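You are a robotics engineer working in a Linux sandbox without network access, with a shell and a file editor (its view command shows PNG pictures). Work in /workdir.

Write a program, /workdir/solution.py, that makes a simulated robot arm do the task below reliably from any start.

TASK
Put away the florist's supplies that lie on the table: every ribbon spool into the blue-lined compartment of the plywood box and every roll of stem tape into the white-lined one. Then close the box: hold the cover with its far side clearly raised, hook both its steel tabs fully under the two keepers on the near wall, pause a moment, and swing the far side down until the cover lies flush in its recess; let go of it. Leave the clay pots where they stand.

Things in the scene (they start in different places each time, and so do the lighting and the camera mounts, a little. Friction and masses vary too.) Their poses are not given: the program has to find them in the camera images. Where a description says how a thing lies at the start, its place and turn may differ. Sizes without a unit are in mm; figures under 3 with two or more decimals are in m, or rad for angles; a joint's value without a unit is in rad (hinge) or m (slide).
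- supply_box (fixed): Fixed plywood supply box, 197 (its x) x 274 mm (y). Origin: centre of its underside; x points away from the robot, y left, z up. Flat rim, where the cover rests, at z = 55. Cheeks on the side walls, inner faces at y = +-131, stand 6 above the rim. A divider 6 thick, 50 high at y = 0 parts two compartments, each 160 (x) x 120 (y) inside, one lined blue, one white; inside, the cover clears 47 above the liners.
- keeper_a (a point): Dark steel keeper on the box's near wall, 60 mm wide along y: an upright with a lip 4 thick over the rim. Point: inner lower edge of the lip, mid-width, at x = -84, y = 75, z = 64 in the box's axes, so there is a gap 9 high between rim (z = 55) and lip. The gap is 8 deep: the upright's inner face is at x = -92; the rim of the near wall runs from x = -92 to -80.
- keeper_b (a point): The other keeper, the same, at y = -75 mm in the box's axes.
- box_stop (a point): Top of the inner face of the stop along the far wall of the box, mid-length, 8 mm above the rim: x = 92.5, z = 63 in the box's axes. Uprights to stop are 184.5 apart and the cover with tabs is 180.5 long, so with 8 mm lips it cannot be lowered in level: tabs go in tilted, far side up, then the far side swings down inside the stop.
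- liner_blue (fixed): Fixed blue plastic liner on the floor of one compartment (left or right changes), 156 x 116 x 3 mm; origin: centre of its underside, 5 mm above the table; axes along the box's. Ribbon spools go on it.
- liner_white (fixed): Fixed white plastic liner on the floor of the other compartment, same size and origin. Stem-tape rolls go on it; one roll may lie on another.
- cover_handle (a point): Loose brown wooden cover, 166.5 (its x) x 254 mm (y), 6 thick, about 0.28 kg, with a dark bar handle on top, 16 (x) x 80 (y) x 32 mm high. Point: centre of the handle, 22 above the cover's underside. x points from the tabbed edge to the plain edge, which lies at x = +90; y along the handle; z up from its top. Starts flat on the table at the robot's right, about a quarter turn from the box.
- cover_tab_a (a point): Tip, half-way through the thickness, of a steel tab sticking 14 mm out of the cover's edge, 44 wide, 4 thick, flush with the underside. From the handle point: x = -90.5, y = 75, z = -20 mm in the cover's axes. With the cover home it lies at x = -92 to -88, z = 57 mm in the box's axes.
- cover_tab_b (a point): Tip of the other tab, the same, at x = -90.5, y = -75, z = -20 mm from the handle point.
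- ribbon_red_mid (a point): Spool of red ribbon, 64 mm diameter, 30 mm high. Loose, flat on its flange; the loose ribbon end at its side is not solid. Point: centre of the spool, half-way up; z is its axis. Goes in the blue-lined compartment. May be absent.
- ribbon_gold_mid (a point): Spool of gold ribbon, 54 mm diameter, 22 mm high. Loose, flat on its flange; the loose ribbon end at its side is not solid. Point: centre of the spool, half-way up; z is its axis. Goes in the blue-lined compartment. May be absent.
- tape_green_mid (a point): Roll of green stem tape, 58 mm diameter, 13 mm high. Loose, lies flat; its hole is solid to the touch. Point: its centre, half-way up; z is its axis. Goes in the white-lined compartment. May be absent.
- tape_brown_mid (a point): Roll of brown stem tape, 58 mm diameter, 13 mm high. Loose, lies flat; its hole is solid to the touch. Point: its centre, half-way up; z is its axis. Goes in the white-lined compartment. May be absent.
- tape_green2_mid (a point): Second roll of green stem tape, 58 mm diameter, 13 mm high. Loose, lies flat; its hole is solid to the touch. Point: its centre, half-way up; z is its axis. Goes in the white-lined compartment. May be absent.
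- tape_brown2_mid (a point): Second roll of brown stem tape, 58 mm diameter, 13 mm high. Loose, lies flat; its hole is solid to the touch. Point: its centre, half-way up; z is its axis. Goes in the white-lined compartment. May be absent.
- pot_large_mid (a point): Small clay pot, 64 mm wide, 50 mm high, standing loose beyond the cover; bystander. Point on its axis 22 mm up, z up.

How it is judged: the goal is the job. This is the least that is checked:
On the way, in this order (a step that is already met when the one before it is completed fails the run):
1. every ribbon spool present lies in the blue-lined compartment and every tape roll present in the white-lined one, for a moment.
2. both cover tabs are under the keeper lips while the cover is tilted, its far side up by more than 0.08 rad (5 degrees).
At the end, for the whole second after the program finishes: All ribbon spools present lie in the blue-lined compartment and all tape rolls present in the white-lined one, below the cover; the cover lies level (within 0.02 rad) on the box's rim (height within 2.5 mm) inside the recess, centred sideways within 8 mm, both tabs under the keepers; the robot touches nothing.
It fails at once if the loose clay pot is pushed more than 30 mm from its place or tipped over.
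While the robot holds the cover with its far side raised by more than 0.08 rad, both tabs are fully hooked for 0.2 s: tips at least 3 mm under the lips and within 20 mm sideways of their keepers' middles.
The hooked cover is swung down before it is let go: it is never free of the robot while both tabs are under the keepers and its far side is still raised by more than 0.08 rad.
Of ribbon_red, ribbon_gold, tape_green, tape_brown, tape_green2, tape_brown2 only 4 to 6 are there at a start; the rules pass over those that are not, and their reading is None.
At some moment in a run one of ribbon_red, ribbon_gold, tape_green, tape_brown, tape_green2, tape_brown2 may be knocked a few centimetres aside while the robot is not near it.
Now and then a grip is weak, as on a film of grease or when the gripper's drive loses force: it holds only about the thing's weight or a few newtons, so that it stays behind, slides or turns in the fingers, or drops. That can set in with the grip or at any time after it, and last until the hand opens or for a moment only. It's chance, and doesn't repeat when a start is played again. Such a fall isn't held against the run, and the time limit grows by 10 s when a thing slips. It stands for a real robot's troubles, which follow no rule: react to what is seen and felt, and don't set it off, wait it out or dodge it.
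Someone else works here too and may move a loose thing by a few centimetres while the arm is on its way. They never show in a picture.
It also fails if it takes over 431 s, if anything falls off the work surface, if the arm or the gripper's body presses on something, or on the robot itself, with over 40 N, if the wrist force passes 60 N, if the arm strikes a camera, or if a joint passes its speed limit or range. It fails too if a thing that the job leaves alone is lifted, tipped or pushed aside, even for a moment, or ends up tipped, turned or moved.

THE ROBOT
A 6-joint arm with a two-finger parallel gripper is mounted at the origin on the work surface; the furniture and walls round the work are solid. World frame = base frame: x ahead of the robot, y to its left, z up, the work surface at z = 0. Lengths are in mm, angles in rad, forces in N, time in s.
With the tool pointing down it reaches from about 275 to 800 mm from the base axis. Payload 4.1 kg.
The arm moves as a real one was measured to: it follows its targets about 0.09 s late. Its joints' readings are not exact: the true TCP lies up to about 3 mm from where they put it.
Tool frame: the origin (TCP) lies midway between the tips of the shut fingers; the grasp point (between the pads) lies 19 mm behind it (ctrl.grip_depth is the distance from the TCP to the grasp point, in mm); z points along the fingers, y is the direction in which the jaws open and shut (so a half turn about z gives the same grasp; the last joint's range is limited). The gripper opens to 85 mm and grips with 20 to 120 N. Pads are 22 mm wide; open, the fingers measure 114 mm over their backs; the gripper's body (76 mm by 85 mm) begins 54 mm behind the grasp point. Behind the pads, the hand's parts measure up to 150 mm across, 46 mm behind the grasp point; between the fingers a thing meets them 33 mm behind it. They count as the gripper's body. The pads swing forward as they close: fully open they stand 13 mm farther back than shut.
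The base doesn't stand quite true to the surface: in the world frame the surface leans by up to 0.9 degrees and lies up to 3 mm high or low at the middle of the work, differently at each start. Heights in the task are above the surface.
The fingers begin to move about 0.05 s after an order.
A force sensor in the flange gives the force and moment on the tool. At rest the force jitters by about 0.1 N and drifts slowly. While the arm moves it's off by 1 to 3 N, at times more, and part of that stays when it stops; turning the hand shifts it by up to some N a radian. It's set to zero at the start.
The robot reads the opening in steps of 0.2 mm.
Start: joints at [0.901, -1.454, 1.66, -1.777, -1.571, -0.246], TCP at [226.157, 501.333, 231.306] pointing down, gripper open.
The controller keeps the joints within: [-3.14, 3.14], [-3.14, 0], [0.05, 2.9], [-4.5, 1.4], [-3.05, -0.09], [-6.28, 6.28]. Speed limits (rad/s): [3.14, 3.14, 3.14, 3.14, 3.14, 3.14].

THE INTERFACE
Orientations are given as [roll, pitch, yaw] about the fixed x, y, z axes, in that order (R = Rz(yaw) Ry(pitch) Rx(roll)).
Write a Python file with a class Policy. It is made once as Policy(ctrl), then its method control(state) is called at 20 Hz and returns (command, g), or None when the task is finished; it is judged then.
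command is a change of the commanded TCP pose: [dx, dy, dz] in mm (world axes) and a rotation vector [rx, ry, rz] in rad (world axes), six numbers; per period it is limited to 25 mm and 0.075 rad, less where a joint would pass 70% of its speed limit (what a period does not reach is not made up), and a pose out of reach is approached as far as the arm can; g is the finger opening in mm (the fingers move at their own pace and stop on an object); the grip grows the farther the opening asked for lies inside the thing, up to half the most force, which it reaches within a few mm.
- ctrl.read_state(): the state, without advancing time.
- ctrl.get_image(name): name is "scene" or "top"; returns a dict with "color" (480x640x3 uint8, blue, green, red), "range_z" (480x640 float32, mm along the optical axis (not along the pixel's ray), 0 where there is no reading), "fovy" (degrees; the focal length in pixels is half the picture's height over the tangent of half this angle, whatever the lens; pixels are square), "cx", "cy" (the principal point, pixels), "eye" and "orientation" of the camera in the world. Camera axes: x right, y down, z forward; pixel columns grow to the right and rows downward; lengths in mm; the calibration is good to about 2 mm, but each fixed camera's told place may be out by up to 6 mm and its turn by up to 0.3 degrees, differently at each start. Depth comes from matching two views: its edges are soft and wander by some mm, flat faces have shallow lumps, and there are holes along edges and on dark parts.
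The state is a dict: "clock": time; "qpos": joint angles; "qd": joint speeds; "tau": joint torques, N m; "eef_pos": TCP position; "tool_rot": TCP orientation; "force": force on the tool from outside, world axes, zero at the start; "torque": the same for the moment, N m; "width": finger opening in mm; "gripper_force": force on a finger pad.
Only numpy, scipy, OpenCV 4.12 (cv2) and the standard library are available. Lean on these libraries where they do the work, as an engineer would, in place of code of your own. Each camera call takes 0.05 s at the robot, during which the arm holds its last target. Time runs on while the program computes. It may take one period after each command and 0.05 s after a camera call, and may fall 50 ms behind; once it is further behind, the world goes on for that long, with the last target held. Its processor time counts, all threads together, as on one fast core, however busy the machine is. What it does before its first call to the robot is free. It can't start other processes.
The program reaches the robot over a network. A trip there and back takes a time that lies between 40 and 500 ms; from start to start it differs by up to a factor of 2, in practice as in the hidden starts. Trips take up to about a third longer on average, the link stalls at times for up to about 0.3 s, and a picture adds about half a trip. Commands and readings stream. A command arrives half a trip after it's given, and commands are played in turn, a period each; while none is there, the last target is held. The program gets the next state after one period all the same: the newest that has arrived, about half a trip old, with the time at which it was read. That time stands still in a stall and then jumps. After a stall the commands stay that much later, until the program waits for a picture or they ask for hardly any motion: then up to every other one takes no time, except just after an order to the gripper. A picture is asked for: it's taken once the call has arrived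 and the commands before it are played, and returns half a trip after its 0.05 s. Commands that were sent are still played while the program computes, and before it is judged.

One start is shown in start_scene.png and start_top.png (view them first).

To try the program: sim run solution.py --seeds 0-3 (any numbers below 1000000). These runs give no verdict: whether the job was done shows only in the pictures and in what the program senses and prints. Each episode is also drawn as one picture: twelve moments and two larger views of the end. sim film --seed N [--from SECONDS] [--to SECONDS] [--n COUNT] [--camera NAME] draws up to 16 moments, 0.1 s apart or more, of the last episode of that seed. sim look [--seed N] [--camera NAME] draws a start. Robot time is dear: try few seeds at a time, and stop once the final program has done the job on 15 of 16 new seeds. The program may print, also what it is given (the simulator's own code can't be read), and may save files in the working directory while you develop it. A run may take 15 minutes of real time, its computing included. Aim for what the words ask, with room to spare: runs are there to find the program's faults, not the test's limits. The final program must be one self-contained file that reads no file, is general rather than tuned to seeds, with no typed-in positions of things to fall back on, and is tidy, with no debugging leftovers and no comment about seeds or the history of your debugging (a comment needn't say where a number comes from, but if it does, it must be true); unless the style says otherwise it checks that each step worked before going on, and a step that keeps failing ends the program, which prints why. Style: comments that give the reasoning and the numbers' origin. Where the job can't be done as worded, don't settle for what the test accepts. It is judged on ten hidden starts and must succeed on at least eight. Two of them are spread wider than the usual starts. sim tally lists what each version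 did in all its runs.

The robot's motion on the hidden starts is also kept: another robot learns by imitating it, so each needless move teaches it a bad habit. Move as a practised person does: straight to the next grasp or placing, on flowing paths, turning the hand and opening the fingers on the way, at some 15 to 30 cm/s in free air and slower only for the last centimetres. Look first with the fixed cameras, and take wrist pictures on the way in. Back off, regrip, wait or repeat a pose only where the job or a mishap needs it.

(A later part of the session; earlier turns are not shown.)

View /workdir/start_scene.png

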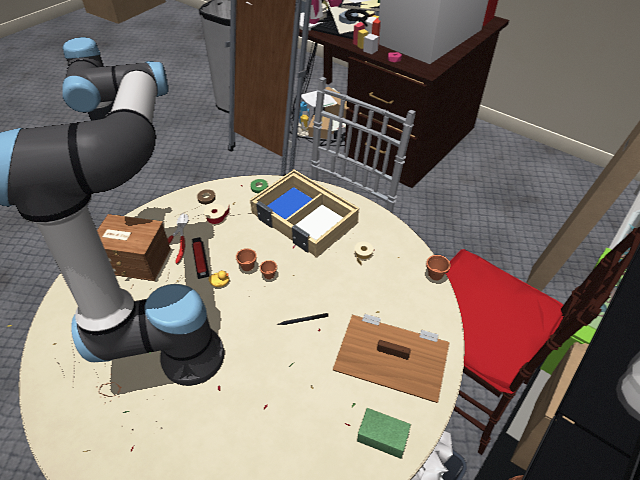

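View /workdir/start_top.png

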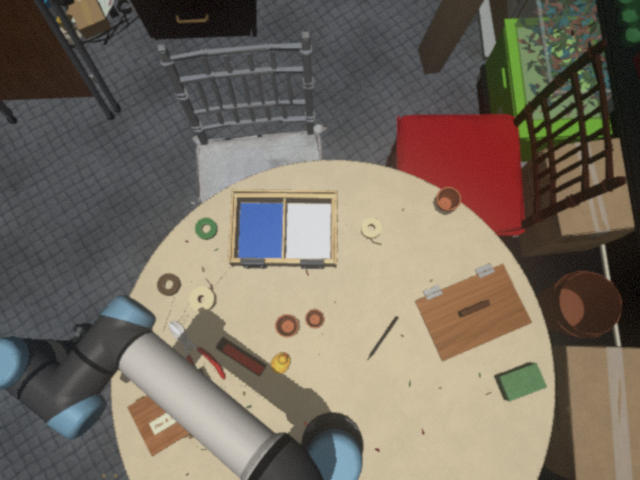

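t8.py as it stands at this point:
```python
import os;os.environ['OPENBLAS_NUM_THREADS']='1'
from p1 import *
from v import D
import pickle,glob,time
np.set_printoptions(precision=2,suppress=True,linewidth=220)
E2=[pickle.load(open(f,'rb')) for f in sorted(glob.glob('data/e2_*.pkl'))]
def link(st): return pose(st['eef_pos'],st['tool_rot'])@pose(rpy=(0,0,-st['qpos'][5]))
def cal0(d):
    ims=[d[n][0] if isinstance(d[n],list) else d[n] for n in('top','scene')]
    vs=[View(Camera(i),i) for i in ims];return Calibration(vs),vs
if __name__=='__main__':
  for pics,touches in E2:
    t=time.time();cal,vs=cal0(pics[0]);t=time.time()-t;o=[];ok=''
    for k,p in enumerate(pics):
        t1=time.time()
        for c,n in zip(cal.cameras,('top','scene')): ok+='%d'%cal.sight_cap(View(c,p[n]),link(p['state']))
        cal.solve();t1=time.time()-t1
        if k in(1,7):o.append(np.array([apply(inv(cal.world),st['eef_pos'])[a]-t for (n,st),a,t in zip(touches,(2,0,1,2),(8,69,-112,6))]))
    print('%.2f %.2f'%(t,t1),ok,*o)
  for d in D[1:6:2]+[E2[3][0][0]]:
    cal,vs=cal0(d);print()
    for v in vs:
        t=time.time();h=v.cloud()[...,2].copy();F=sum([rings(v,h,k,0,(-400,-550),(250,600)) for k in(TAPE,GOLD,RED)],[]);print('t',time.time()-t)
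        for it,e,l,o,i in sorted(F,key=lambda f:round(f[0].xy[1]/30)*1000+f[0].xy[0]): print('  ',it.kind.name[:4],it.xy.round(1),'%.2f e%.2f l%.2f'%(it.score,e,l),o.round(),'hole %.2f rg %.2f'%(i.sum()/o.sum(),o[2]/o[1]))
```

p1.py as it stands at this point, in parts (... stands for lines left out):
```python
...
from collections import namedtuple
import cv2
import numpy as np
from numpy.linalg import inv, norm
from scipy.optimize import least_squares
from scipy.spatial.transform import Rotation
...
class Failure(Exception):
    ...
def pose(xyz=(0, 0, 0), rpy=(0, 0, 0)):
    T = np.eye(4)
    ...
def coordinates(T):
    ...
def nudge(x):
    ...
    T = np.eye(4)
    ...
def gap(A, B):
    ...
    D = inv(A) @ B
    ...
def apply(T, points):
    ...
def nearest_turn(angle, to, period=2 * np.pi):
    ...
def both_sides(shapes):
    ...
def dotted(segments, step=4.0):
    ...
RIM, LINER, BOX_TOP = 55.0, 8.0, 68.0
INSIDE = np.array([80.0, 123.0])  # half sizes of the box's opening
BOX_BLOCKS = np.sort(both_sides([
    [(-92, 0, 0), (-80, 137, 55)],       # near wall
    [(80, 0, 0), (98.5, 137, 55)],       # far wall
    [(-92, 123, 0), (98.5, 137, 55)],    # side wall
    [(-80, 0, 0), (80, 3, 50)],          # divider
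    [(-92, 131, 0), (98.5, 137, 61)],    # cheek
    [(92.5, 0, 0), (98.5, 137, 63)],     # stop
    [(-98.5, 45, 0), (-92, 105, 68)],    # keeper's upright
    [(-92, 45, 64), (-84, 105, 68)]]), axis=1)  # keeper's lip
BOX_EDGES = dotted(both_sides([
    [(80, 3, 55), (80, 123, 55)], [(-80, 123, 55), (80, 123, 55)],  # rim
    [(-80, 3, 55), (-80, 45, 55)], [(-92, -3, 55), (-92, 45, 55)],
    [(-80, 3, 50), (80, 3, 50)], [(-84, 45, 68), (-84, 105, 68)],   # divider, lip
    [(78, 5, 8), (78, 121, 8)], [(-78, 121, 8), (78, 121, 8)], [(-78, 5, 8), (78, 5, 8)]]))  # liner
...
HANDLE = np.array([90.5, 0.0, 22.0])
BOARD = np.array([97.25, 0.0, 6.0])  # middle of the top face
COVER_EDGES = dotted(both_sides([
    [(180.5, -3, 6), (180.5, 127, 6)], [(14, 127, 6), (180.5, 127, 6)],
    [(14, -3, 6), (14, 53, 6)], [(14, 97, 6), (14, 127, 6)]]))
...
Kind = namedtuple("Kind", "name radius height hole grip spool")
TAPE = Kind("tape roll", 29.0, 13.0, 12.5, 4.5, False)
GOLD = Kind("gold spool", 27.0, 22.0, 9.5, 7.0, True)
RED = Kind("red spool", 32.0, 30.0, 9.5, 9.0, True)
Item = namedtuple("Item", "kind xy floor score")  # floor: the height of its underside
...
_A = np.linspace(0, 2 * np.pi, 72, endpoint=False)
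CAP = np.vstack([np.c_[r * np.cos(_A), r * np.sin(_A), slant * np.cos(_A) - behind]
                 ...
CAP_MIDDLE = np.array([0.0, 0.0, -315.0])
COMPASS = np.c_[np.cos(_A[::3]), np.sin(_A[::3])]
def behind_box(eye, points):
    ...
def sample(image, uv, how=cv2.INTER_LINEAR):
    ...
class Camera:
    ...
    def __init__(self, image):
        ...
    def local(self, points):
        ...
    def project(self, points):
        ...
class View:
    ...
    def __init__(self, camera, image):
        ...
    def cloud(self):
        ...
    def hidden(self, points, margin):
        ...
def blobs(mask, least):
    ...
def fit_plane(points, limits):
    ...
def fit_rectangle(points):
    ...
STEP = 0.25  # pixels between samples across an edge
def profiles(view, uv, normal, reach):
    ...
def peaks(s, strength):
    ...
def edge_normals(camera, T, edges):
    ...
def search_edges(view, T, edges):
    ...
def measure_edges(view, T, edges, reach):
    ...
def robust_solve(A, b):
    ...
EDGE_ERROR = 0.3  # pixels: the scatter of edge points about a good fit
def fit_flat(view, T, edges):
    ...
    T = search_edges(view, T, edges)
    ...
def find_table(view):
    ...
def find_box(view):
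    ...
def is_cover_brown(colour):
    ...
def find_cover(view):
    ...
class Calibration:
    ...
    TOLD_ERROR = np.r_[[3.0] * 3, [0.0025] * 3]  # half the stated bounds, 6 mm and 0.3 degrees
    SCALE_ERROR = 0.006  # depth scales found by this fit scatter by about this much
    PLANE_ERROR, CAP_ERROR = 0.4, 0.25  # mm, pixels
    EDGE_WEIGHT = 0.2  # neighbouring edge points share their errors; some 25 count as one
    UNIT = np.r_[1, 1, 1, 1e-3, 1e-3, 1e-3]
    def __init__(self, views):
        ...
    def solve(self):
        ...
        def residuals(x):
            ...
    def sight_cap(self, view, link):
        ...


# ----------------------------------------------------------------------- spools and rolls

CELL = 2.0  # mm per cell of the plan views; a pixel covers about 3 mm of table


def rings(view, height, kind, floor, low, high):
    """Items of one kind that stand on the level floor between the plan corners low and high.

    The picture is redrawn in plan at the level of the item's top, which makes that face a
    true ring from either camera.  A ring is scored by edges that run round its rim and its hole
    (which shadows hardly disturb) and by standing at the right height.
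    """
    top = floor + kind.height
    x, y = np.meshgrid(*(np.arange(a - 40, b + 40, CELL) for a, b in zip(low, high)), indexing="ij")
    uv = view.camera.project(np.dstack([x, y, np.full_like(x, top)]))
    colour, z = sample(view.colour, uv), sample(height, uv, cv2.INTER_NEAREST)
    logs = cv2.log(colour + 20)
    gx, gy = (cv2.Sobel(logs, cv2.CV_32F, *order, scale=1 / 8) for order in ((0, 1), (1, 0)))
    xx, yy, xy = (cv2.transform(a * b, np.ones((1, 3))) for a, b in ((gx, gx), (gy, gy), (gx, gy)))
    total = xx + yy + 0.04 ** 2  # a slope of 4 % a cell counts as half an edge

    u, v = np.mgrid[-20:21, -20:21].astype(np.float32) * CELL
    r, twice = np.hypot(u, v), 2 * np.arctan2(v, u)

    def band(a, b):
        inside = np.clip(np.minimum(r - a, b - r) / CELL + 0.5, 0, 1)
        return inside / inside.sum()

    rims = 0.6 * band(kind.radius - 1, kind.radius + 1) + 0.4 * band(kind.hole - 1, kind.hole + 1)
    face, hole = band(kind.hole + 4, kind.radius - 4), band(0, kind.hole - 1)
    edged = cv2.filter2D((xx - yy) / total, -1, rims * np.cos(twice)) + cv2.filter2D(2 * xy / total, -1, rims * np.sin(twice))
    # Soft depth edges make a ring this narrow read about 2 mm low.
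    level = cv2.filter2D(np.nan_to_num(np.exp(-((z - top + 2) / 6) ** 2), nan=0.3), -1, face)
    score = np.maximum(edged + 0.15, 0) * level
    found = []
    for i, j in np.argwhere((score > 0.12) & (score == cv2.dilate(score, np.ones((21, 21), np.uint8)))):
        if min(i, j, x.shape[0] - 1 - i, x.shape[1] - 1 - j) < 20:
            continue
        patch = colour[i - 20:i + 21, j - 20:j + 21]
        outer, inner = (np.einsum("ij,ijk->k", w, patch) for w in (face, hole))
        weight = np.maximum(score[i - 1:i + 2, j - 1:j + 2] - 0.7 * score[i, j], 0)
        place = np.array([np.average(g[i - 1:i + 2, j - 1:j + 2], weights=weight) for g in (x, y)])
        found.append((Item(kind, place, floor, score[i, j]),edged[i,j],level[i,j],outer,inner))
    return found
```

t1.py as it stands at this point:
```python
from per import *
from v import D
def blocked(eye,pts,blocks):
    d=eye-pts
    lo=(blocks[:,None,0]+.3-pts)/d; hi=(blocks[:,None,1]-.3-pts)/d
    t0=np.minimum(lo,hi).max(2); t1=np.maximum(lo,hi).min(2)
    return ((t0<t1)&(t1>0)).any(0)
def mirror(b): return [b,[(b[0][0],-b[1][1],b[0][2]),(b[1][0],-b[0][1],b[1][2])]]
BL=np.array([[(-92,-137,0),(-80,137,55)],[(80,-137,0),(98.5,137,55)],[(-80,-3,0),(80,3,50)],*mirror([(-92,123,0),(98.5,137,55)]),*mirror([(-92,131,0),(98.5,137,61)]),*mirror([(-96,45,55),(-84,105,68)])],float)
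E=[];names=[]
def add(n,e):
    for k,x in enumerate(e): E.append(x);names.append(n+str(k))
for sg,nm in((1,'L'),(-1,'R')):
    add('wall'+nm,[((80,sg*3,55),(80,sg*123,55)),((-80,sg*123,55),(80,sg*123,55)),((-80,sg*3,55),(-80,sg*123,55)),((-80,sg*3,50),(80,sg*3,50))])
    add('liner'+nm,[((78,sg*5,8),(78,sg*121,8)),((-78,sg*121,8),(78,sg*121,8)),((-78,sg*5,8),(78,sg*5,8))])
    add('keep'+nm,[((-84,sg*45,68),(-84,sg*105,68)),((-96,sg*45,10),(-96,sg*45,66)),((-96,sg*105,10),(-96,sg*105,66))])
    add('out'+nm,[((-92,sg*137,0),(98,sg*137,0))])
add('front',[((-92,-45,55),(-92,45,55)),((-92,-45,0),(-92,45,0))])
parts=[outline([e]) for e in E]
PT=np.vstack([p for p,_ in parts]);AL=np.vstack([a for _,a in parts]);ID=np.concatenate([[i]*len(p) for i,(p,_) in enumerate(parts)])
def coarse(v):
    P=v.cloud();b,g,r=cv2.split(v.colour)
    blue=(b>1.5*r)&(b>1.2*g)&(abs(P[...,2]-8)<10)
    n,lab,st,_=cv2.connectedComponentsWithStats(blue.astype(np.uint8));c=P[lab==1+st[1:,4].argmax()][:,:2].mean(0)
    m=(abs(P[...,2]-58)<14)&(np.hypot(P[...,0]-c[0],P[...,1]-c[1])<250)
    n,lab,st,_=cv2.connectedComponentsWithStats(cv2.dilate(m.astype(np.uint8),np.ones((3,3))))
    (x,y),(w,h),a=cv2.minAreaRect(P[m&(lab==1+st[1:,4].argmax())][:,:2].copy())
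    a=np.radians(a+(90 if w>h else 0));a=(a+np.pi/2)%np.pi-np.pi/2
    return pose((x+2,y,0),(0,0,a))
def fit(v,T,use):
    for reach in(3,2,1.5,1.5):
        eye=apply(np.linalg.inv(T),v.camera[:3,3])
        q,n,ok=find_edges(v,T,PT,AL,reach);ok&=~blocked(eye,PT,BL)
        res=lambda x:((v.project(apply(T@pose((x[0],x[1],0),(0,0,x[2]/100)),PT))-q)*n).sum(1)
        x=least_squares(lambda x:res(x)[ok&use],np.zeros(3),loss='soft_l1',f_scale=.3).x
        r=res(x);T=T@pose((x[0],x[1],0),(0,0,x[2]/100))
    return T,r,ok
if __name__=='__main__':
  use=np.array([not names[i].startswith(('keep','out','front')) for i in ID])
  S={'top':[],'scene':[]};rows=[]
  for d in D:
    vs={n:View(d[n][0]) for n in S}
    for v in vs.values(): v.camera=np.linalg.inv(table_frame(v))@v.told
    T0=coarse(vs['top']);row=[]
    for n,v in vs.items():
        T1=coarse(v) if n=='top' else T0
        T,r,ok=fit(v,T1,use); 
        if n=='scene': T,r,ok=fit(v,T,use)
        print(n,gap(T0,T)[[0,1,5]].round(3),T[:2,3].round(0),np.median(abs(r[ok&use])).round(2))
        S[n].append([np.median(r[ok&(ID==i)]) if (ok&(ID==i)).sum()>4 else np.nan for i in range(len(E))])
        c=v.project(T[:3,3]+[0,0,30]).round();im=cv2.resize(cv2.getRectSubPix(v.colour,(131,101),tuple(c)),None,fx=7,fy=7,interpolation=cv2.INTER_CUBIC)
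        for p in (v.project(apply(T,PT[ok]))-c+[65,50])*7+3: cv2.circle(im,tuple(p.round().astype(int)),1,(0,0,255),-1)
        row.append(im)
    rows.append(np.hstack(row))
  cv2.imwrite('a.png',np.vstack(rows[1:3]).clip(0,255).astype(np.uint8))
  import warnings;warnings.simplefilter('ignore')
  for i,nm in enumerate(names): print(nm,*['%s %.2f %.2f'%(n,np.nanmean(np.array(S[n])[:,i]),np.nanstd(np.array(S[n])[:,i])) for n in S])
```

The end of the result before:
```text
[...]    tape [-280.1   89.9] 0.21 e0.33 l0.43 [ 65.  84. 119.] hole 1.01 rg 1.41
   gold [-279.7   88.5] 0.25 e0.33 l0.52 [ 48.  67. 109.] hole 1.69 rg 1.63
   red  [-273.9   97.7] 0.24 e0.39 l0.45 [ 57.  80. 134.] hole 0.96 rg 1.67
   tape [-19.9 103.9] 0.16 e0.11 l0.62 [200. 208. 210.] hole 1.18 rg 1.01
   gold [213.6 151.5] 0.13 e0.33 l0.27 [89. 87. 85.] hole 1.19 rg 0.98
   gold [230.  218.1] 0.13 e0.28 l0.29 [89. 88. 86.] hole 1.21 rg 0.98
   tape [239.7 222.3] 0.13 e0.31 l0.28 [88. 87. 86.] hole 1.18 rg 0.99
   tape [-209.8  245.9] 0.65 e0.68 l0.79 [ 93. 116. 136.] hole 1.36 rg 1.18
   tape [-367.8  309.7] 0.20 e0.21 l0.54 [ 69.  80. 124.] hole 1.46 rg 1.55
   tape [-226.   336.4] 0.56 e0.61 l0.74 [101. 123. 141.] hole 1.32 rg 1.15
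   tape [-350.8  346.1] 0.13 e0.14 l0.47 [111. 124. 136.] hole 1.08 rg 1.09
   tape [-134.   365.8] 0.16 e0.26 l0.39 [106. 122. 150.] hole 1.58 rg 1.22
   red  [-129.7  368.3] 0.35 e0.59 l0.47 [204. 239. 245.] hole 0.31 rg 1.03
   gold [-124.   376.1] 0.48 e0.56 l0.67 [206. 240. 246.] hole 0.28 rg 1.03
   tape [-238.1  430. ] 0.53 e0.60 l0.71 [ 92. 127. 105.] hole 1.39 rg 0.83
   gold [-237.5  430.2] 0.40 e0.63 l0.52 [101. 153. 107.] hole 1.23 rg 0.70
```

```bash
cd /workdir; python3 - <<'E'
s=open('p1.py').read()
a=s.index("    found = []\n    for i, j in np.argwhere");
s=s[:a]+'''    found = []
    for i, j in np.argwhere((score > 0.22) & (score == cv2.dilate(score, np.ones((21, 21), np.uint8)))):
        if min(i, j, x.shape[0] - 1 - i, x.shape[1] - 1 - j) < 20:
            continue
        patch = colour[i - 20:i + 21, j - 20:j + 21]
        if edged[i, j] > (0.25 if kind.spool else 0.42) and looks_like(kind, patch[face > 0], patch[hole > 0]):
            near = np.s_[i - 1:i + 2, j - 1:j + 2]
            weight = np.maximum(score[near] - 0.7 * score[i, j], 0)
            found.append(Item(kind, np.array([np.average(g[near], weights=weight) for g in (x, y)]), floor, score[i, j]))
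    return found


def looks_like(kind, face, hole):
    """Whether the colours of a ring's face and hole suit this kind; limits read off pictures."""
    blue, green, red = face.mean(0)
    if not kind.spool:  # green, or brown with red/green near 1.3; clay pots have 1.7
        return red < 1.45 * green and blue < 1.1 * green and np.mean(face[:, 2] > 1.6 * face[:, 1]) < 0.1
    # A cream flange; the ribbon's colour shows as the darkest part of the hole.
    dark = hole[np.argsort(hole.sum(1))[:len(hole) // 4]].mean(0)
    STAT.append((kind.name,dark,face.mean(0)))
    return (0.9 * green < red < 1.2 * green and blue > 0.55 * red and dark.sum() < 0.7 * (blue + green + red))
STAT=[]

def strongest(items):
    """Of detections that overlap, keep the best."""
    kept = []
    for item in sorted(items, key=lambda item: -item.score):
        if all(norm(item.xy - other.xy) > 40 for other in kept):
            kept.append(item)
    return kept
'''
open('p1.py','w').write(s)
E
cat > t9.py <<'E'
from t8 import *
import p1
for d in D+[e[0][0] for e in E2]:
    cal,vs=cal0(d);R=[]
    for v in vs:
        p1.STAT.clear();h=v.cloud()[...,2].copy();F=sum([rings(v,h,k,0,(-400,-550),(250,600)) for k in(TAPE,GOLD,RED)],[]);R.append(strongest(F))
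        print('    ',['%s %.2f %.2f'%(n[0],dk[2]/dk[1]/(f[2]/f[1]),dk[0]/dk[1]/(f[0]/f[1])) for n,dk,f in p1.STAT if f[2]<1.2*f[1] and f[0]>.55*f[2] and dk.sum()<.7*f.sum()])
    print(len(R[0]),len(R[1]),' '.join('%s%s %.2f %.2f %.0f|'%(a.kind.name[0],b.kind.name[0],a.score,b.score,norm(a.xy-b.xy)) for a in R[0] for b in [min(R[1],key=lambda b:norm(a.xy-b.xy))]))
E
python3 t9.py
cat > p2.py <<'E'


# --------------------------------------------------------------------------------- motion

PERIOD = 0.05
FLIP = pose(rpy=(np.pi, 0, 0))  # the "hand" frame is the tool's with z up: its jaws close along y
FAST, NEAR = 280.0, 90.0  # mm/s in free air and for the last centimetres
ACCELERATION = 800.0
# In paths a radian counts as 240 mm, so the hand turns at under 1.2 rad/s (the limit is 1.5).
SCALE = np.array([1, 1, 1, 240, 240, 240.0])

# A path's waypoint: coordinates, top speed on the way there, radius of the rounded corner,
# and the opening to ask for on passing it.
Way = namedtuple("Way", "at speed blend opening", defaults=(FAST, 0.0, None))


def tip_rise(opening):
    """How far the fingertips stand behind the TCP; measured by touching the table."""
    return np.interp(opening, [16, 40, 58, 72, 85], [0.1, 1.9, 4.8, 8.5, 13.2])


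def trajectory(start, ways):
    """Coordinates for each period along a path with rounded corners, and the leg each lies on."""
    corners = np.array([start] + [way.at for way in ways]) * SCALE
    lengths = norm(np.diff(corners, axis=0), axis=1) + 1e-9
    points, legs = [corners[:1]], [0]
    for k, way in enumerate(ways):
        here = corners[k + 1]
        if way.blend and k + 1 < len(ways):
            # A corner may take all of a leg whose other end is not rounded, else half.
            share = [0.5 if 0 <= j < len(ways) - 1 and ways[j].blend else 1.0 for j in (k - 1, k + 1)]
            a, b = (here + (corners[j + side] - here) * min(way.blend / lengths[j], part)
                    for j, side, part in ((k, 0, share[0]), (k + 1, 1, share[1])))
            u = np.linspace(0, 1, 40)[:, None]
            points += [np.linspace(points[-1][-1], a, 40), (1 - u) ** 2 * a + 2 * u * (1 - u) * here + u ** 2 * b]
            legs += [k] * 60 + [k + 1] * 20
        else:
            points.append(np.linspace(points[-1][-1], here, 40))
            legs += [k] * 40
    points, legs = np.vstack(points), np.array(legs)
    moved = np.r_[True, norm(np.diff(points, axis=0), axis=1) > 1e-6]
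    points, legs = points[moved], legs[moved]
    if len(points) < 3:
        return []
    steps = np.diff(points, axis=0)
    ds = norm(steps, axis=1)
    s = np.r_[0, np.cumsum(ds)]
    bend = norm(np.diff(steps / ds[:, None], axis=0), axis=1) / np.minimum(ds[1:], ds[:-1])
    # Squared speed: within each leg's limit and the bends', then within reach of both neighbours.
    v2 = np.r_[0, np.minimum(np.array([way.speed for way in ways])[legs[1:-1]] ** 2, 1.5 * ACCELERATION / (bend + 1e-9)), 0]
    gain = 2 * ACCELERATION * s
    v = np.sqrt(np.maximum(np.minimum(np.minimum.accumulate(v2 - gain) + gain,
                                      np.minimum.accumulate((v2 + gain)[::-1])[::-1] - gain), 0))
    t = np.r_[0, np.cumsum(2 * ds / (v[1:] + v[:-1]))]
    along = np.interp(np.arange(-PERIOD, t[-1] + 2 * PERIOD, PERIOD), t, s)
    along = np.convolve(along, [0.25, 0.5, 0.25], "valid")  # takes the jerk out
    along[-1] = s[-1]
    at = np.column_stack([np.interp(along, s, column) for column in points.T]) / SCALE
    return list(zip(at, legs[np.minimum(np.searchsorted(s, along), len(s) - 1)]))
E
(cat p1.py p2.py; cat <<'E'
np.set_printoptions(precision=2,suppress=True,linewidth=220)
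class Policy:
    def __init__(s,ctrl):
        s.ctrl=ctrl;s.state=ctrl.read_state();s.target=pose(s.state['eef_pos'],s.state['tool_rot'])@FLIP;s.g=85;s.gen=s.run()
    def control(s,st):
        s.state=st;return next(s.gen,None)
    def tick(s,T):
        c=np.r_[T[:3,3]-s.target[:3,3],Rotation.from_matrix(T[:3,:3]@s.target[:3,:3].T).as_rotvec()];s.target=T;return c,s.g
    def hold(s,t):
        for _ in range(round(t*20)):yield s.tick(s.target)
    def go(s,*ways,held=np.eye(4)):
        for at,leg in trajectory(coordinates(inv(s.cal.world)@s.target@held),[Way(np.array(w[0],float),*w[1:]) for w in ways]):
            yield s.tick(s.cal.world@pose(at[:3],at[3:])@inv(held))
    def look(s):
        yield from s.hold(.15)
        for c,n in zip(s.cal.cameras,('top','scene')):
            v=View(c,s.ctrl.get_image(n));st=s.ctrl.read_state();s.cal.sight_cap(v,pose(st['eef_pos'],st['tool_rot'])@pose(rpy=(0,0,-st['qpos'][5])))
        s.cal.solve();s.v=v
    def press(s,d,n,lim,v=.05,held=np.eye(4),log=False):
        yield from s.hold(.8)
        d=s.cal.world[:3,:3]@d;f0=s.state['force'].copy();L=[]
        for i in range(n):
            f=(s.state['force']-f0);p=apply(inv(s.cal.world),(pose(s.state['eef_pos'],s.state['tool_rot'])@FLIP@held)[:3,3])
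            if log and i%6==0 and norm(f)>.6:L.append('%s:%s'%(p,f.round(1)))
            if norm(f)>lim:break
            yield s.tick(pose(v*d)@s.target)
        print('  press',i,p,f,'w',s.state['width'],*L[:14],sep=' ')
    def grips(s,gs):
        for g in gs:
            s.g=g;L=[]
            for i in range(24):
                yield s.tick(s.target);L.append(round(s.state['width'],1))
            print('  g',g,'w',s.state['width'],'F %.1f'%s.state['gripper_force'],L[4:] if g==gs[0] else '')
    def run(s):
        vs=[View(Camera(i),i) for i in map(s.ctrl.get_image,('top','scene'))];s.cal=cal=Calibration(vs)
        yield from s.go(((-100,300,100,0,0,0),));yield from s.look()
        s.g=64
        yield from s.go(((0,63,100,0,0,0),));yield from s.look()
        for dist,z in((50,48),(55,36),(60,28),(64,22)):
            yield from s.go(((0,123-dist,60,0,0,0),));yield from s.go(((0,123-dist,z,0,0,0),));print('wall',dist,'rise',tip_rise(64))
            yield from s.press([0,0,-1],int((z-5)/.075),2,v=.075);yield from s.go(((0,123-dist,60,0,0,0),))
        yield from s.go(((0,60,100,0,0,0),))
        s.g=40;h=apply(cal.cover,HANDLE);cy=coordinates(cal.cover)[5]%(2*np.pi);yaw=cy-np.pi/2
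        yield from s.go(((*h[:2],100,0,0,yaw),));yield from s.look()
        C=fit_flat(s.v,cal.cover,COVER_EDGES);h=apply(C,HANDLE)
        yield from s.go(((*h[:2],11,0,0,yaw),100))
        yield from s.grips((15.5,15,14,13,12,10,5))
        held=inv(s.target)@cal.world@C
        p=C[:3,3]
        yield from s.go(((*p[:2],20,0,-.17,cy),100),held=held)
        yield from s.go(((*p[:2],3,0,-.17,cy),100),held=held);print('tabs on table')
        yield from s.press([0,0,-1],140,20,held=held,log=True)
        yield from s.go(((*p[:2],20,0,0,cy),100),held=held);yield from s.go(((*p[:2],3,0,0,cy),100),held=held);print('flat')
        yield from s.press([0,0,-1],140,20,held=held,log=True)
        s.g=14.5
        yield from s.go(((*p[:2],3,0,0,cy),100),held=held);print('flat light')
        yield from s.press([0,0,-1],160,25,held=held,log=True)
        s.g=40;yield from s.hold(.5);yield from s.go(((*h[:2],11,0,0,yaw),100));s.g=5;yield from s.hold(.8)
        yield from s.go(((*p[:2],100,0,0,cy),100),held=held)
        yield from s.go(((-75,0,100,0,-.17,0 if cy<np.pi else 2*np.pi),),held=held)
        yield from s.go(((-78,0,64,0,-.17,0),50),held=held);print('lip')
        yield from s.press([-1,0,0],260,22,held=held,log=True)
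E
) > exp3.py; sim run exp3.py --seeds 20
```

```text
     ['g 1.06 0.96', 'g 1.60 1.09', 'r 1.60 1.09']
     ['g 1.29 0.50', 'r 12.69 2.92']
5 5 tt 0.85 0.77 2| tt 0.85 0.59 3| tt 0.84 0.59 2| rr 0.51 0.68 2| gg 0.31 0.47 2|
     ['g 1.07 0.95', 'r 1.50 1.05']
     ['g 1.30 0.50', 'r 17.70 2.98']
6 6 tt 0.74 0.68 3| tt 0.72 0.75 0| tt 0.69 0.62 2| tt 0.65 0.71 2| gg 0.61 0.36 2| rr 0.57 0.52 2|
     ['g 1.06 0.97', 'r 1.70 1.11']
     ['g 1.22 0.71', 'g 2.74 1.23', 'r 2.68 1.22']
4 4 tt 0.83 0.52 2| tt 0.79 0.63 3| rr 0.52 0.40 2| gg 0.50 0.61 1|
     ['g 1.06 0.96', 'r 1.35 1.05']
     ['g 11.39 2.35', 'g 1.32 0.55', 'r 13.05 2.63']
7 6 tt 0.87 0.42 2| tt 0.82 0.63 0| tt 0.79 0.64 2| tt 0.76 0.58 0| rr 0.52 0.47 2| gg 0.50 0.63 1| tt 0.28 0.64 268|
     ['r 1.50 0.99']
     ['r 2.86 1.19']
4 4 tt 0.88 0.54 2| tt 0.87 0.65 2| tt 0.85 0.68 3| rr 0.47 0.61 3|
     ['g 1.09 0.92']
     ['g 1.48 0.45']
5 5 tt 0.88 0.72 0| tt 0.84 0.67 4| tt 0.82 0.74 0| tt 0.77 0.62 3| gg 0.30 0.48 4|
     ['r 1.18 1.01']
     ['g 2.85 1.13', 'r 2.84 1.13']
6 4 tt 0.87 0.67 9| tt 0.85 0.67 4| tt 0.83 0.54 2| rr 0.42 0.44 2| tr 0.36 0.44 218| tt 0.27 0.67 182|
     ['g 1.07 0.97', 'r 1.46 1.03']
     ['g 1.30 0.66', 'r 2.69 1.13']
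5 5 tt 0.89 0.57 2| tt 0.83 0.62 2| tt 0.64 0.60 3| rr 0.50 0.46 2| gg 0.44 0.44 3|
     ['g 1.06 0.95', 'r 1.52 1.08']
     ['g 16.67 3.43', 'g 1.26 0.57', 'r 15.89 3.31']
6 6 tt 0.83 0.67 4| tt 0.77 0.65 3| tt 0.77 0.42 0| tt 0.70 0.71 2| gg 0.63 0.60 2| rr 0.62 0.49 2|
     ['g 1.09 0.93']
     ['g 1.27 0.69']
6 5 tt 0.88 0.79 2| tt 0.87 0.80 2| tt 0.85 0.73 2| tt 0.78 0.72 0| gg 0.38 0.41 0| tt 0.30 0.80 186|
     ['g 1.06 0.94', 'r 1.32 1.07']
     ['g 1.28 0.50', 'g 22.62 3.55', 'r 22.89 3.72']
7 6 tt 0.84 0.68 2| tt 0.81 0.68 2| tt 0.80 0.57 2| tt 0.80 0.46 2| rr 0.60 0.50 0| gg 0.47 0.39 1| tt 0.29 0.68 223|
     ['r 1.40 1.02']
     ['g 12.21 2.43', 'r 10.46 2.26']
5 5 tt 0.88 0.56 1| tt 0.88 0.65 0| tt 0.75 0.63 2| tt 0.55 0.53 10| rg 0.48 0.48 6|
     ['g 1.12 0.89', 'r 1.69 1.07']
     ['g 2.98 1.26', 'g 1.21 0.71', 'r 2.94 1.25']
5 5 tt 0.82 0.77 3| tt 0.81 0.77 2| tt 0.78 0.64 1| rr 0.47 0.43 4| gg 0.38 0.46 2|
     ['g 1.03 0.94', 'r 1.24 1.00']
     ['g 1.42 0.46', 'r 19.06 2.10']
7 5 tt 0.80 0.59 3| tt 0.80 0.70 2| tt 0.77 0.78 2| rr 0.45 0.49 3| gg 0.32 0.47 1| tg 0.31 0.47 219| tg 0.31 0.47 159|
seed 20: stopped at 109.39 s: the force at the wrist passed 60 N (109.39 s, 0.14 s of it while the program computed)
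  peaks (forces smoothed over 0.04 s; joint_speed as a share of its limit): {'wrist_N': 60.6, 'joint_speed': 0.41}; upsets: ['ribbon_gold was moved 26 mm at 48.8 s']
  printed:
    wall 50 rise 6.385714285714286
      press 531 [ 0.07 73.03  8.85] [-0.74 -0.87  2.82] w 63.92
    wall 55 rise 6.385714285714286
      press 412 [ 0.01 68.01  5.69] [ 0.19 -0.16  0.65] w 63.92
    wall 60 rise 6.385714285714286
      press 305 [-0.02 63.    5.69] [ 0.4  -0.34  0.05] w 63.92
    wall 64 rise 6.385714285714286
      press 225 [-0.01 59.01  5.72] [ 0.29 -0.61 -0.01] w 63.92
      g 15.5 w 15.81 F 13.4 [40.0, 40.0, 40.0, 36.4, 29.2, 19.2, 16.0, 15.8, 15.8, 15.8, 15.8, 15.8, 15.8, 15.8, 15.8, 15.8, 15.8, 15.8, 15.8, 15.8]
      g 15 w 15.64 F 26.7 
      g 14 w 15.13 F 53.3 
      g 13 w 14.96 F 58.5 
      g 12 w 14.96 F 58.5 
      g 10 w 14.96 F 58.5 
      g 5 w 14.96 F 58.5 
seed 20 drawn, picture: /workdir/pics/film_17_20.png
1 run
```

```bash
cd /workdir; python3 - <<'E'
s=open('exp3.py').read()
s=s.replace("        for at,leg in trajectory(coordinates(inv(s.cal.world)@s.target@held),","        c0=coordinates(inv(s.cal.world)@s.target@held);c0[5]=nearest_turn(c0[5],ways[0][0][5])\n        for at,leg in trajectory(c0,")
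s=s.replace("in((50,48),(55,36),(60,28),(64,22))","in()").replace("(15.5,15,14,13,12,10,5)","(5,)")
open('exp3.py','w').write(s)
s=open('p1.py').read()
a=s.index("def rings(");b=s.index("def strongest")
s=s[:a]+'''def rings(view, height, kind, floor, low, high):
    """Items of one kind that stand on the level floor between the plan corners low and high.

    The picture is redrawn in plan at the level of the item's top, which makes that face a
    true ring from either camera.  A ring is scored by edges that follow its outline and its hole
    (which shadows hardly disturb) and by standing at the right height.
    """
    top, eye = floor + kind.height, view.camera.pose[:3, 3]
    foot = (eye[:2] - np.add(low, high) / 2) * kind.height / (eye[2] - floor)  # where its underside appears
    n = int((kind.radius + abs(foot).max()) / CELL) + 2
    x, y = np.meshgrid(*(np.arange(a - n * CELL, b + n * CELL, CELL) for a, b in zip(low, high)), indexing="ij")
    uv = view.camera.project(np.dstack([x, y, np.full_like(x, top)]))
    colour, z = sample(view.colour, uv), sample(height, uv, cv2.INTER_NEAREST)
    logs = cv2.log(colour + 20)
    gx, gy = (cv2.Sobel(logs, cv2.CV_32F, *order, scale=1 / 8) for order in ((0, 1), (1, 0)))
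    xx, yy, xy = (cv2.transform(a * b, np.ones((1, 3))) for a, b in ((gx, gx), (gy, gy), (gx, gy)))
    total = xx + yy + 0.04 ** 2  # a slope of 4 % a cell counts as half an edge

    # Kernels, with plan offsets as complex numbers; an edge's direction enters as twice its angle.
    cells = CELL * (np.arange(-n, n + 1)[:, None] + 1j * np.arange(-n, n + 1))
    foot = complex(*foot)
    near = (cells * foot.conjugate()).real > 0

    def arc(offsets, radius, part=True):
        weight = np.maximum(1 - abs(abs(offsets) - radius) / CELL, 0) * part
        return weight / weight.sum() * np.exp(2j * np.angle(offsets))

    outline = (0.3 * arc(cells, kind.radius, ~near) + 0.2 * arc(cells, kind.radius, near) + 0.3 * arc(cells, kind.hole)
               + 0.2 * arc(cells - foot, kind.radius, ((cells - foot) * foot.conjugate()).real > 0))
    face = (abs(cells) > kind.hole + 3) & (abs(cells) < kind.radius - 3)
    edged = cv2.filter2D((xx - yy) / total, -1, outline.real.copy()) + cv2.filter2D(2 * xy / total, -1, outline.imag.copy())
    # Soft depth edges make a ring this narrow read about 2 mm low.
    level = cv2.filter2D(np.nan_to_num(np.exp(-((z - top + 2) / 7) ** 2), nan=0.3), -1, face / face.sum())
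    score = np.maximum(edged + 0.15, 0) * level
    best = (score > 0.25) & (score == cv2.dilate(score, np.ones((21, 21), np.uint8)))
    found = []
    for i, j in np.argwhere(best[n:-n, n:-n]) + n:
        patch, peak = np.s_[i - n:i + n + 1, j - n:j + n + 1], np.s_[i - 1:i + 2, j - 1:j + 2]
        above = z[patch][abs(cells) < kind.radius + 3] - top
        walled = np.mean((above > 8) & (above < 40))
        if looks_like(kind, colour[patch][face], colour[patch][abs(cells) < kind.hole - 1]):
            weight = np.maximum(score[peak] - score[peak].mean(), 0)
            found.append(Item(kind, np.array([np.average(g[peak], weights=weight) for g in (x, y)]), floor, score[i, j]))
            f=colour[patch][face].mean(0);STAT.append((kind.name,found[-1].xy,score[i,j],edged[i,j],walled,f[2]/f[1],np.mean(colour[patch][face][:,2]>1.6*colour[patch][face][:,1])))
    return found


def looks_like(kind, face, hole):
    """Whether the colours of a ring's face and hole suit this kind; limits read off pictures."""
    blue, green, red = flange = face.mean(0)
    if not kind.spool:  # green, or brown with red/green near 1.3; clay pots have 1.7
        return red < 1.45 * green and blue < 1.1 * green and np.mean(face[:, 2] > 1.6 * face[:, 1]) < 0.1
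    # A cream flange, and the ribbon as the darkest part of the hole: gold keeps its green, red loses it.
    b, g, r = hole[np.argsort(hole.sum(1))[:len(hole) // 4]].mean(0) / flange
    return 0.9 * green < red < 1.2 * green and blue > 0.55 * red and b + g + r < 2.2 and (r * b > 1.1 * g * g) == (kind is RED)
STAT=[]

'''+s[b:]
open('p1.py','w').write(s)
E
cat > t9.py <<'E'
from t8 import *
import p1
errs={};T=[];Fa=[]
for d,more in [(d,[]) for d in D]+[(e[0][0],e[0][1:2]) for e in E2]:
    cal,vs=cal0(d);R=[];ST=[]
    for v in vs:
        p1.STAT.clear();h=v.cloud()[...,2].copy();F=sum([rings(v,h,k,0,(-400,-550),(250,600)) for k in(TAPE,GOLD,RED)],[]);R.append(strongest(F));ST.append(list(p1.STAT))
    L=[]
    for a in R[0]:
        l=[strongest(sum([rings(v,v.cloud()[...,2].copy(),k,0,a.xy-70,a.xy+70) for k in(TAPE,GOLD,RED)],[])) for v in vs]
        b=[min(x,key=lambda b:norm(a.xy-b.xy)) if x else None for x in l]
        L.append('%s %.2f '%(a.kind.name[0],a.score)+'/'.join('-' if x is None else '%s%.2f,%.0f'%(x.kind.name[0],x.score,norm(x.xy-a.xy)) for x in b))
    print(len(R[0]),len(R[1]),' | '.join(L))
    for k in (0,1):
      for st in ST[k]:
        if st[0][0]=='t': (T if any(b.kind is TAPE and norm(b.xy-st[1])<12 for b in R[1-k]) else Fa).append((k,*st[2:]))
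T=np.array(T);print(T.min(0),T.max(0));print(np.array(Fa))
E
python3 t9.py;  sim run exp3.py --seeds 20
```

```text
7 7 t 0.90 t0.91,1/t0.69,1 | t 0.89 t0.87,1/t0.83,2 | t 0.89 t0.87,1/t0.68,2 | r 0.50 r0.53,0/r0.67,1 | g 0.32 g0.34,1/g0.48,2 | t 0.30 t0.28,1/t0.27,46 | t 0.29 t0.29,1/t0.27,30
10 6 t 0.81 t0.81,0/t0.74,3 | t 0.78 t0.78,1/t0.81,2 | t 0.75 t0.75,1/t0.71,1 | t 0.67 t0.71,1/t0.77,2 | g 0.57 g0.57,0/g0.34,2 | r 0.52 r0.52,1/r0.46,1 | t 0.31 t0.31,0/- | t 0.29 t0.29,1/- | t 0.29 t0.29,0/- | t 0.25 t0.29,45/-
6 4 t 0.88 t0.88,1/t0.57,1 | t 0.85 t0.84,1/t0.70,3 | r 0.49 r0.51,0/r0.40,1 | g 0.48 g0.49,1/g0.65,1 | t 0.29 t0.29,0/- | t 0.26 t0.26,1/-
7 7 t 0.92 t0.92,1/t0.48,2 | t 0.87 t0.86,1/t0.71,1 | t 0.84 t0.86,1/t0.72,1 | t 0.81 t0.83,1/t0.63,1 | r 0.49 r0.50,1/r0.44,3 | g 0.49 g0.50,1/g0.57,2 | t 0.29 t0.26,1/-
5 5 t 0.92 t0.91,0/t0.63,0 | t 0.91 t0.90,1/t0.68,1 | t 0.89 t0.89,1/t0.72,3 | r 0.48 r0.52,0/r0.65,2 | t 0.28 t0.28,1/-
7 7 t 0.91 t0.93,0/t0.78,1 | t 0.89 t0.91,1/t0.72,1 | t 0.86 t0.87,0/t0.82,0 | t 0.83 t0.83,0/t0.70,2 | g 0.30 g0.29,1/g0.52,4 | t 0.29 t0.29,1/- | t 0.25 t0.25,1/-
7 4 t 0.91 t0.92,1/t0.76,3 | t 0.89 t0.90,1/t0.74,2 | t 0.88 t0.88,1/t0.58,1 | r 0.41 r0.39,2/r0.39,4 | t 0.40 t0.41,1/- | t 0.32 t0.32,1/- | t 0.28 t0.28,1/-
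5 5 t 0.93 t0.92,0/t0.66,3 | t 0.87 t0.88,0/t0.68,2 | t 0.71 t0.71,1/t0.67,2 | r 0.48 r0.50,1/r0.46,3 | g 0.41 g0.43,1/g0.46,3
7 7 t 0.88 t0.87,0/t0.75,3 | t 0.82 t0.79,1/t0.71,3 | t 0.81 t0.82,1/t0.48,1 | t 0.75 t0.75,1/t0.77,3 | g 0.60 g0.59,1/g0.58,1 | r 0.54 r0.55,1/r0.46,3 | t 0.26 t0.27,1/t0.25,68
8 5 t 0.92 t0.93,0/t0.84,1 | t 0.91 t0.92,0/t0.85,1 | t 0.88 t0.89,1/t0.81,1 | t 0.82 t0.84,1/t0.78,1 | g 0.36 g0.38,0/g0.37,1 | t 0.32 t0.32,0/- | t 0.27 t0.28,4/- | t 0.26 t0.25,1/-
8 6 t 0.89 t0.89,1/t0.74,1 | t 0.85 t0.87,1/t0.74,2 | t 0.84 t0.85,1/t0.53,1 | t 0.84 t0.84,1/t0.65,1 | r 0.56 r0.59,1/r0.50,1 | g 0.46 g0.45,1/g0.38,3 | t 0.31 t0.33,1/- | t 0.31 t0.31,2/-
6 5 t 0.93 t0.95,1/t0.64,1 | t 0.90 t0.90,1/t0.70,0 | t 0.80 t0.79,0/t0.65,2 | t 0.56 t0.55,1/t0.60,5 | r 0.48 r0.50,0/r0.36,3 | t 0.25 -/-
7 5 t 0.88 t0.88,0/t0.83,2 | t 0.85 t0.86,1/t0.81,1 | t 0.81 t0.81,1/t0.69,1 | r 0.46 r0.44,1/r0.40,3 | g 0.36 g0.36,1/g0.44,2 | t 0.29 t0.28,0/- | t 0.26 t0.26,1/-
7 5 t 0.85 t0.84,0/t0.65,1 | t 0.84 t0.83,1/t0.79,1 | t 0.82 t0.84,0/t0.84,2 | r 0.43 r0.43,0/r0.50,3 | t 0.36 t0.35,0/- | t 0.34 t0.35,1/- | t 0.26 t0.25,1/-
[0.   0.25 0.41 0.   0.58 0.  ] [1.   0.93 0.97 0.29 1.34 0.02]
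[[0.   0.29 0.37 0.09 1.08 0.  ]
 [0.   0.29 0.2  0.11 1.02 0.  ]
 [0.   0.3  0.22 0.06 1.02 0.  ]
 [1.   0.31 0.46 0.07 1.03 0.  ]
 [1.   0.27 0.19 0.12 1.   0.  ]
 [1.   0.25 0.18 0.03 1.02 0.  ]
 [0.   0.29 0.45 0.26 1.3  0.02]
 [0.   0.25 0.2  0.08 1.01 0.  ]
 [0.   0.31 0.23 0.06 1.01 0.  ]
 [0.   0.29 0.24 0.07 1.02 0.  ]
 [0.   0.25 0.2  0.02 1.02 0.  ]
 [1.   0.34 0.43 0.07 1.03 0.  ]
 [0.   0.26 0.19 0.12 1.02 0.  ]
 [0.   0.29 0.24 0.06 1.04 0.  ]
 [1.   0.28 0.48 0.07 1.03 0.  ]
 [0.   0.28 0.42 0.11 1.12 0.  ]
 [0.   0.28 0.22 0.07 1.01 0.  ]
 [1.   0.26 0.39 0.29 1.19 0.02]
 [0.   0.25 0.41 0.31 1.16 0.01]
 [0.   0.29 0.25 0.07 0.99 0.  ]
 [1.   0.35 0.44 0.03 0.98 0.  ]
 [1.   0.27 0.18 0.05 0.99 0.  ]
 [1.   0.26 0.17 0.   0.99 0.  ]
 [0.   0.28 0.39 0.24 1.13 0.  ]
 [0.   0.32 0.69 0.36 1.42 0.03]
 [0.   0.4  0.79 0.13 1.3  0.  ]
 [1.   0.32 0.43 0.07 1.02 0.  ]
 [0.   0.26 0.2  0.07 1.03 0.  ]
 [0.   0.26 0.19 0.02 1.03 0.  ]
 [0.   0.3  0.51 0.1  1.1  0.  ]
 [1.   0.3  0.56 0.19 1.05 0.  ]
 [1.   0.26 0.18 0.   1.01 0.  ]
 [0.   0.27 0.4  0.2  1.24 0.01]
 [0.   0.32 0.58 0.12 1.39 0.01]
 [0.   0.26 0.22 0.1  1.04 0.  ]
 [1.   0.34 0.54 0.04 1.04 0.  ]
 [0.   0.31 0.46 0.23 1.24 0.01]
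 [0.   0.31 0.62 0.17 1.35 0.  ]
 [0.   0.31 0.47 0.06 1.08 0.  ]
 [1.   0.27 0.56 0.02 1.04 0.  ]
 [0.   0.25 0.44 0.33 1.16 0.02]
 [0.   0.26 0.39 0.24 1.27 0.02]
 [0.   0.29 0.23 0.07 1.01 0.  ]
 [1.   0.39 0.51 0.05 1.04 0.  ]
 [0.   0.26 0.46 0.32 1.11 0.  ]
 [0.   0.36 0.84 0.44 1.4  0.  ]
 [0.   0.34 0.69 0.14 1.27 0.  ]
 [1.   0.38 0.53 0.02 0.99 0.  ]]
seed 20: ran (43.93 s, 0.12 s of it while the program computed)
  peaks (forces smoothed over 0.04 s; joint_speed as a share of its limit): {'wrist_N': 28.56, 'joint_speed': 0.41}; upsets: ['ribbon_gold was moved 26 mm at 7.4 s']
  printed:
      g 5 w 15.47 F 29.1 [40.0, 40.0, 40.0, 32.8, 25.5, 18.0, 15.0, 15.0, 15.0, 15.0, 15.0, 15.3, 15.5, 15.5, 15.5, 15.5, 15.5, 15.5, 15.5, 15.5]
    tabs on table
      press 91 [ -93.21 -287.95   -0.12] [-4.33  1.26 19.73] w 14.790000000000001 [ -93.76 -287.06    2.05]:[-0.2 -0.2  1.3] [ -93.7  -287.14    1.87]:[-0.7  0.1  3.3] [ -93.64 -287.21    1.66]:[-1.1  0.1  4.8] [ -93.6  -287.28    1.5 ]:[-1.3  0.4  6.7] [ -93.55 -287.36    1.3 ]:[-1.8  0.2  8.3] [ -93.5  -287.46    1.09]:[-2.2  0.2 10.2] [ -93.44 -287.53    0.91]:[-2.5  0.4 11.9] [ -93.39 -287.63    0.72]:[-3.1  0.5 13.5] [ -93.35 -287.69    0.55]:[-3.2  0.8 14.9] [ -93.3  -287.77    0.33]:[-3.5  0.5 16.9] [ -93.25 -287.85    0.13]:[-4.1  1.  18.4] [ -93.2  -287.96   -0.06]:[-4.2  0.8 19.5]
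    flat
      press 35 [ -93.46 -287.67    2.35] [-3.1   4.69 19.8 ] w 14.790000000000001 [ -93.75 -287.1     2.66]:[-0.2  0.5  2.1] [ -93.72 -287.2     2.5 ]:[-0.7  1.1  5.5] [ -93.65 -287.35    2.43]:[-1.8  2.3 10.8] [ -93.52 -287.53    2.4 ]:[-2.6  3.5 15.6]
    flat light
      press 41 [ -93.38 -287.82    2.3 ] [-3.62  5.59 24.39] w 14.790000000000001 [ -93.78 -287.08    2.68]:[0.1 0.3 1.4] [ -93.72 -287.2     2.48]:[-0.3  1.5  5.4] [ -93.64 -287.37    2.43]:[-1.4  2.6 10.3] [ -93.55 -287.52    2.4 ]:[-2.2  3.5 14.9] [ -93.45 -287.67    2.35]:[-2.9  4.8 19.5]
    lip
      press 188 [-84.88   0.14  64.83] [22.23  2.25 -0.88] w 14.96 [-78.72   0.06  63.81]:[ 0.1 -0.8  0.4] [-78.96   0.04  63.82]:[-0.1 -1.1  0. ] [-79.27   0.06  63.8 ]:[-0.4 -1.1 -0.4] [-79.61   0.06  63.81]:[-0.1 -0.6 -0. ] [-79.92   0.06  63.82]:[ 0.  -0.8 -0.2] [-80.16   0.05  63.81]:[-0.1 -1.3 -0.1] [-80.47   0.05  63.83]:[ 0.  -1.   0.1] [-80.85   0.06  63.81]:[ 0.1 -1.3  0. ] [-81.12   0.07  63.8 ]:[ 0.6 -1.  -0.2] [-81.41   0.05  63.82]:[ 0.2 -1.4 -0.2] [-81.72   0.05  63.81]:[ 0.1 -1.1 -0.2] [-82.01   0.06  63.81]:[ 0.2 -0.7 -0.1] [-82.32   0.04  63.82]:[ 0.2 -0.9 -0.2] [-82.62   0.06  63.82]:[ 0.1 -0.8 -0.2]
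seed 20 drawn, picture: /workdir/pics/film_18_20.png
1 run
```

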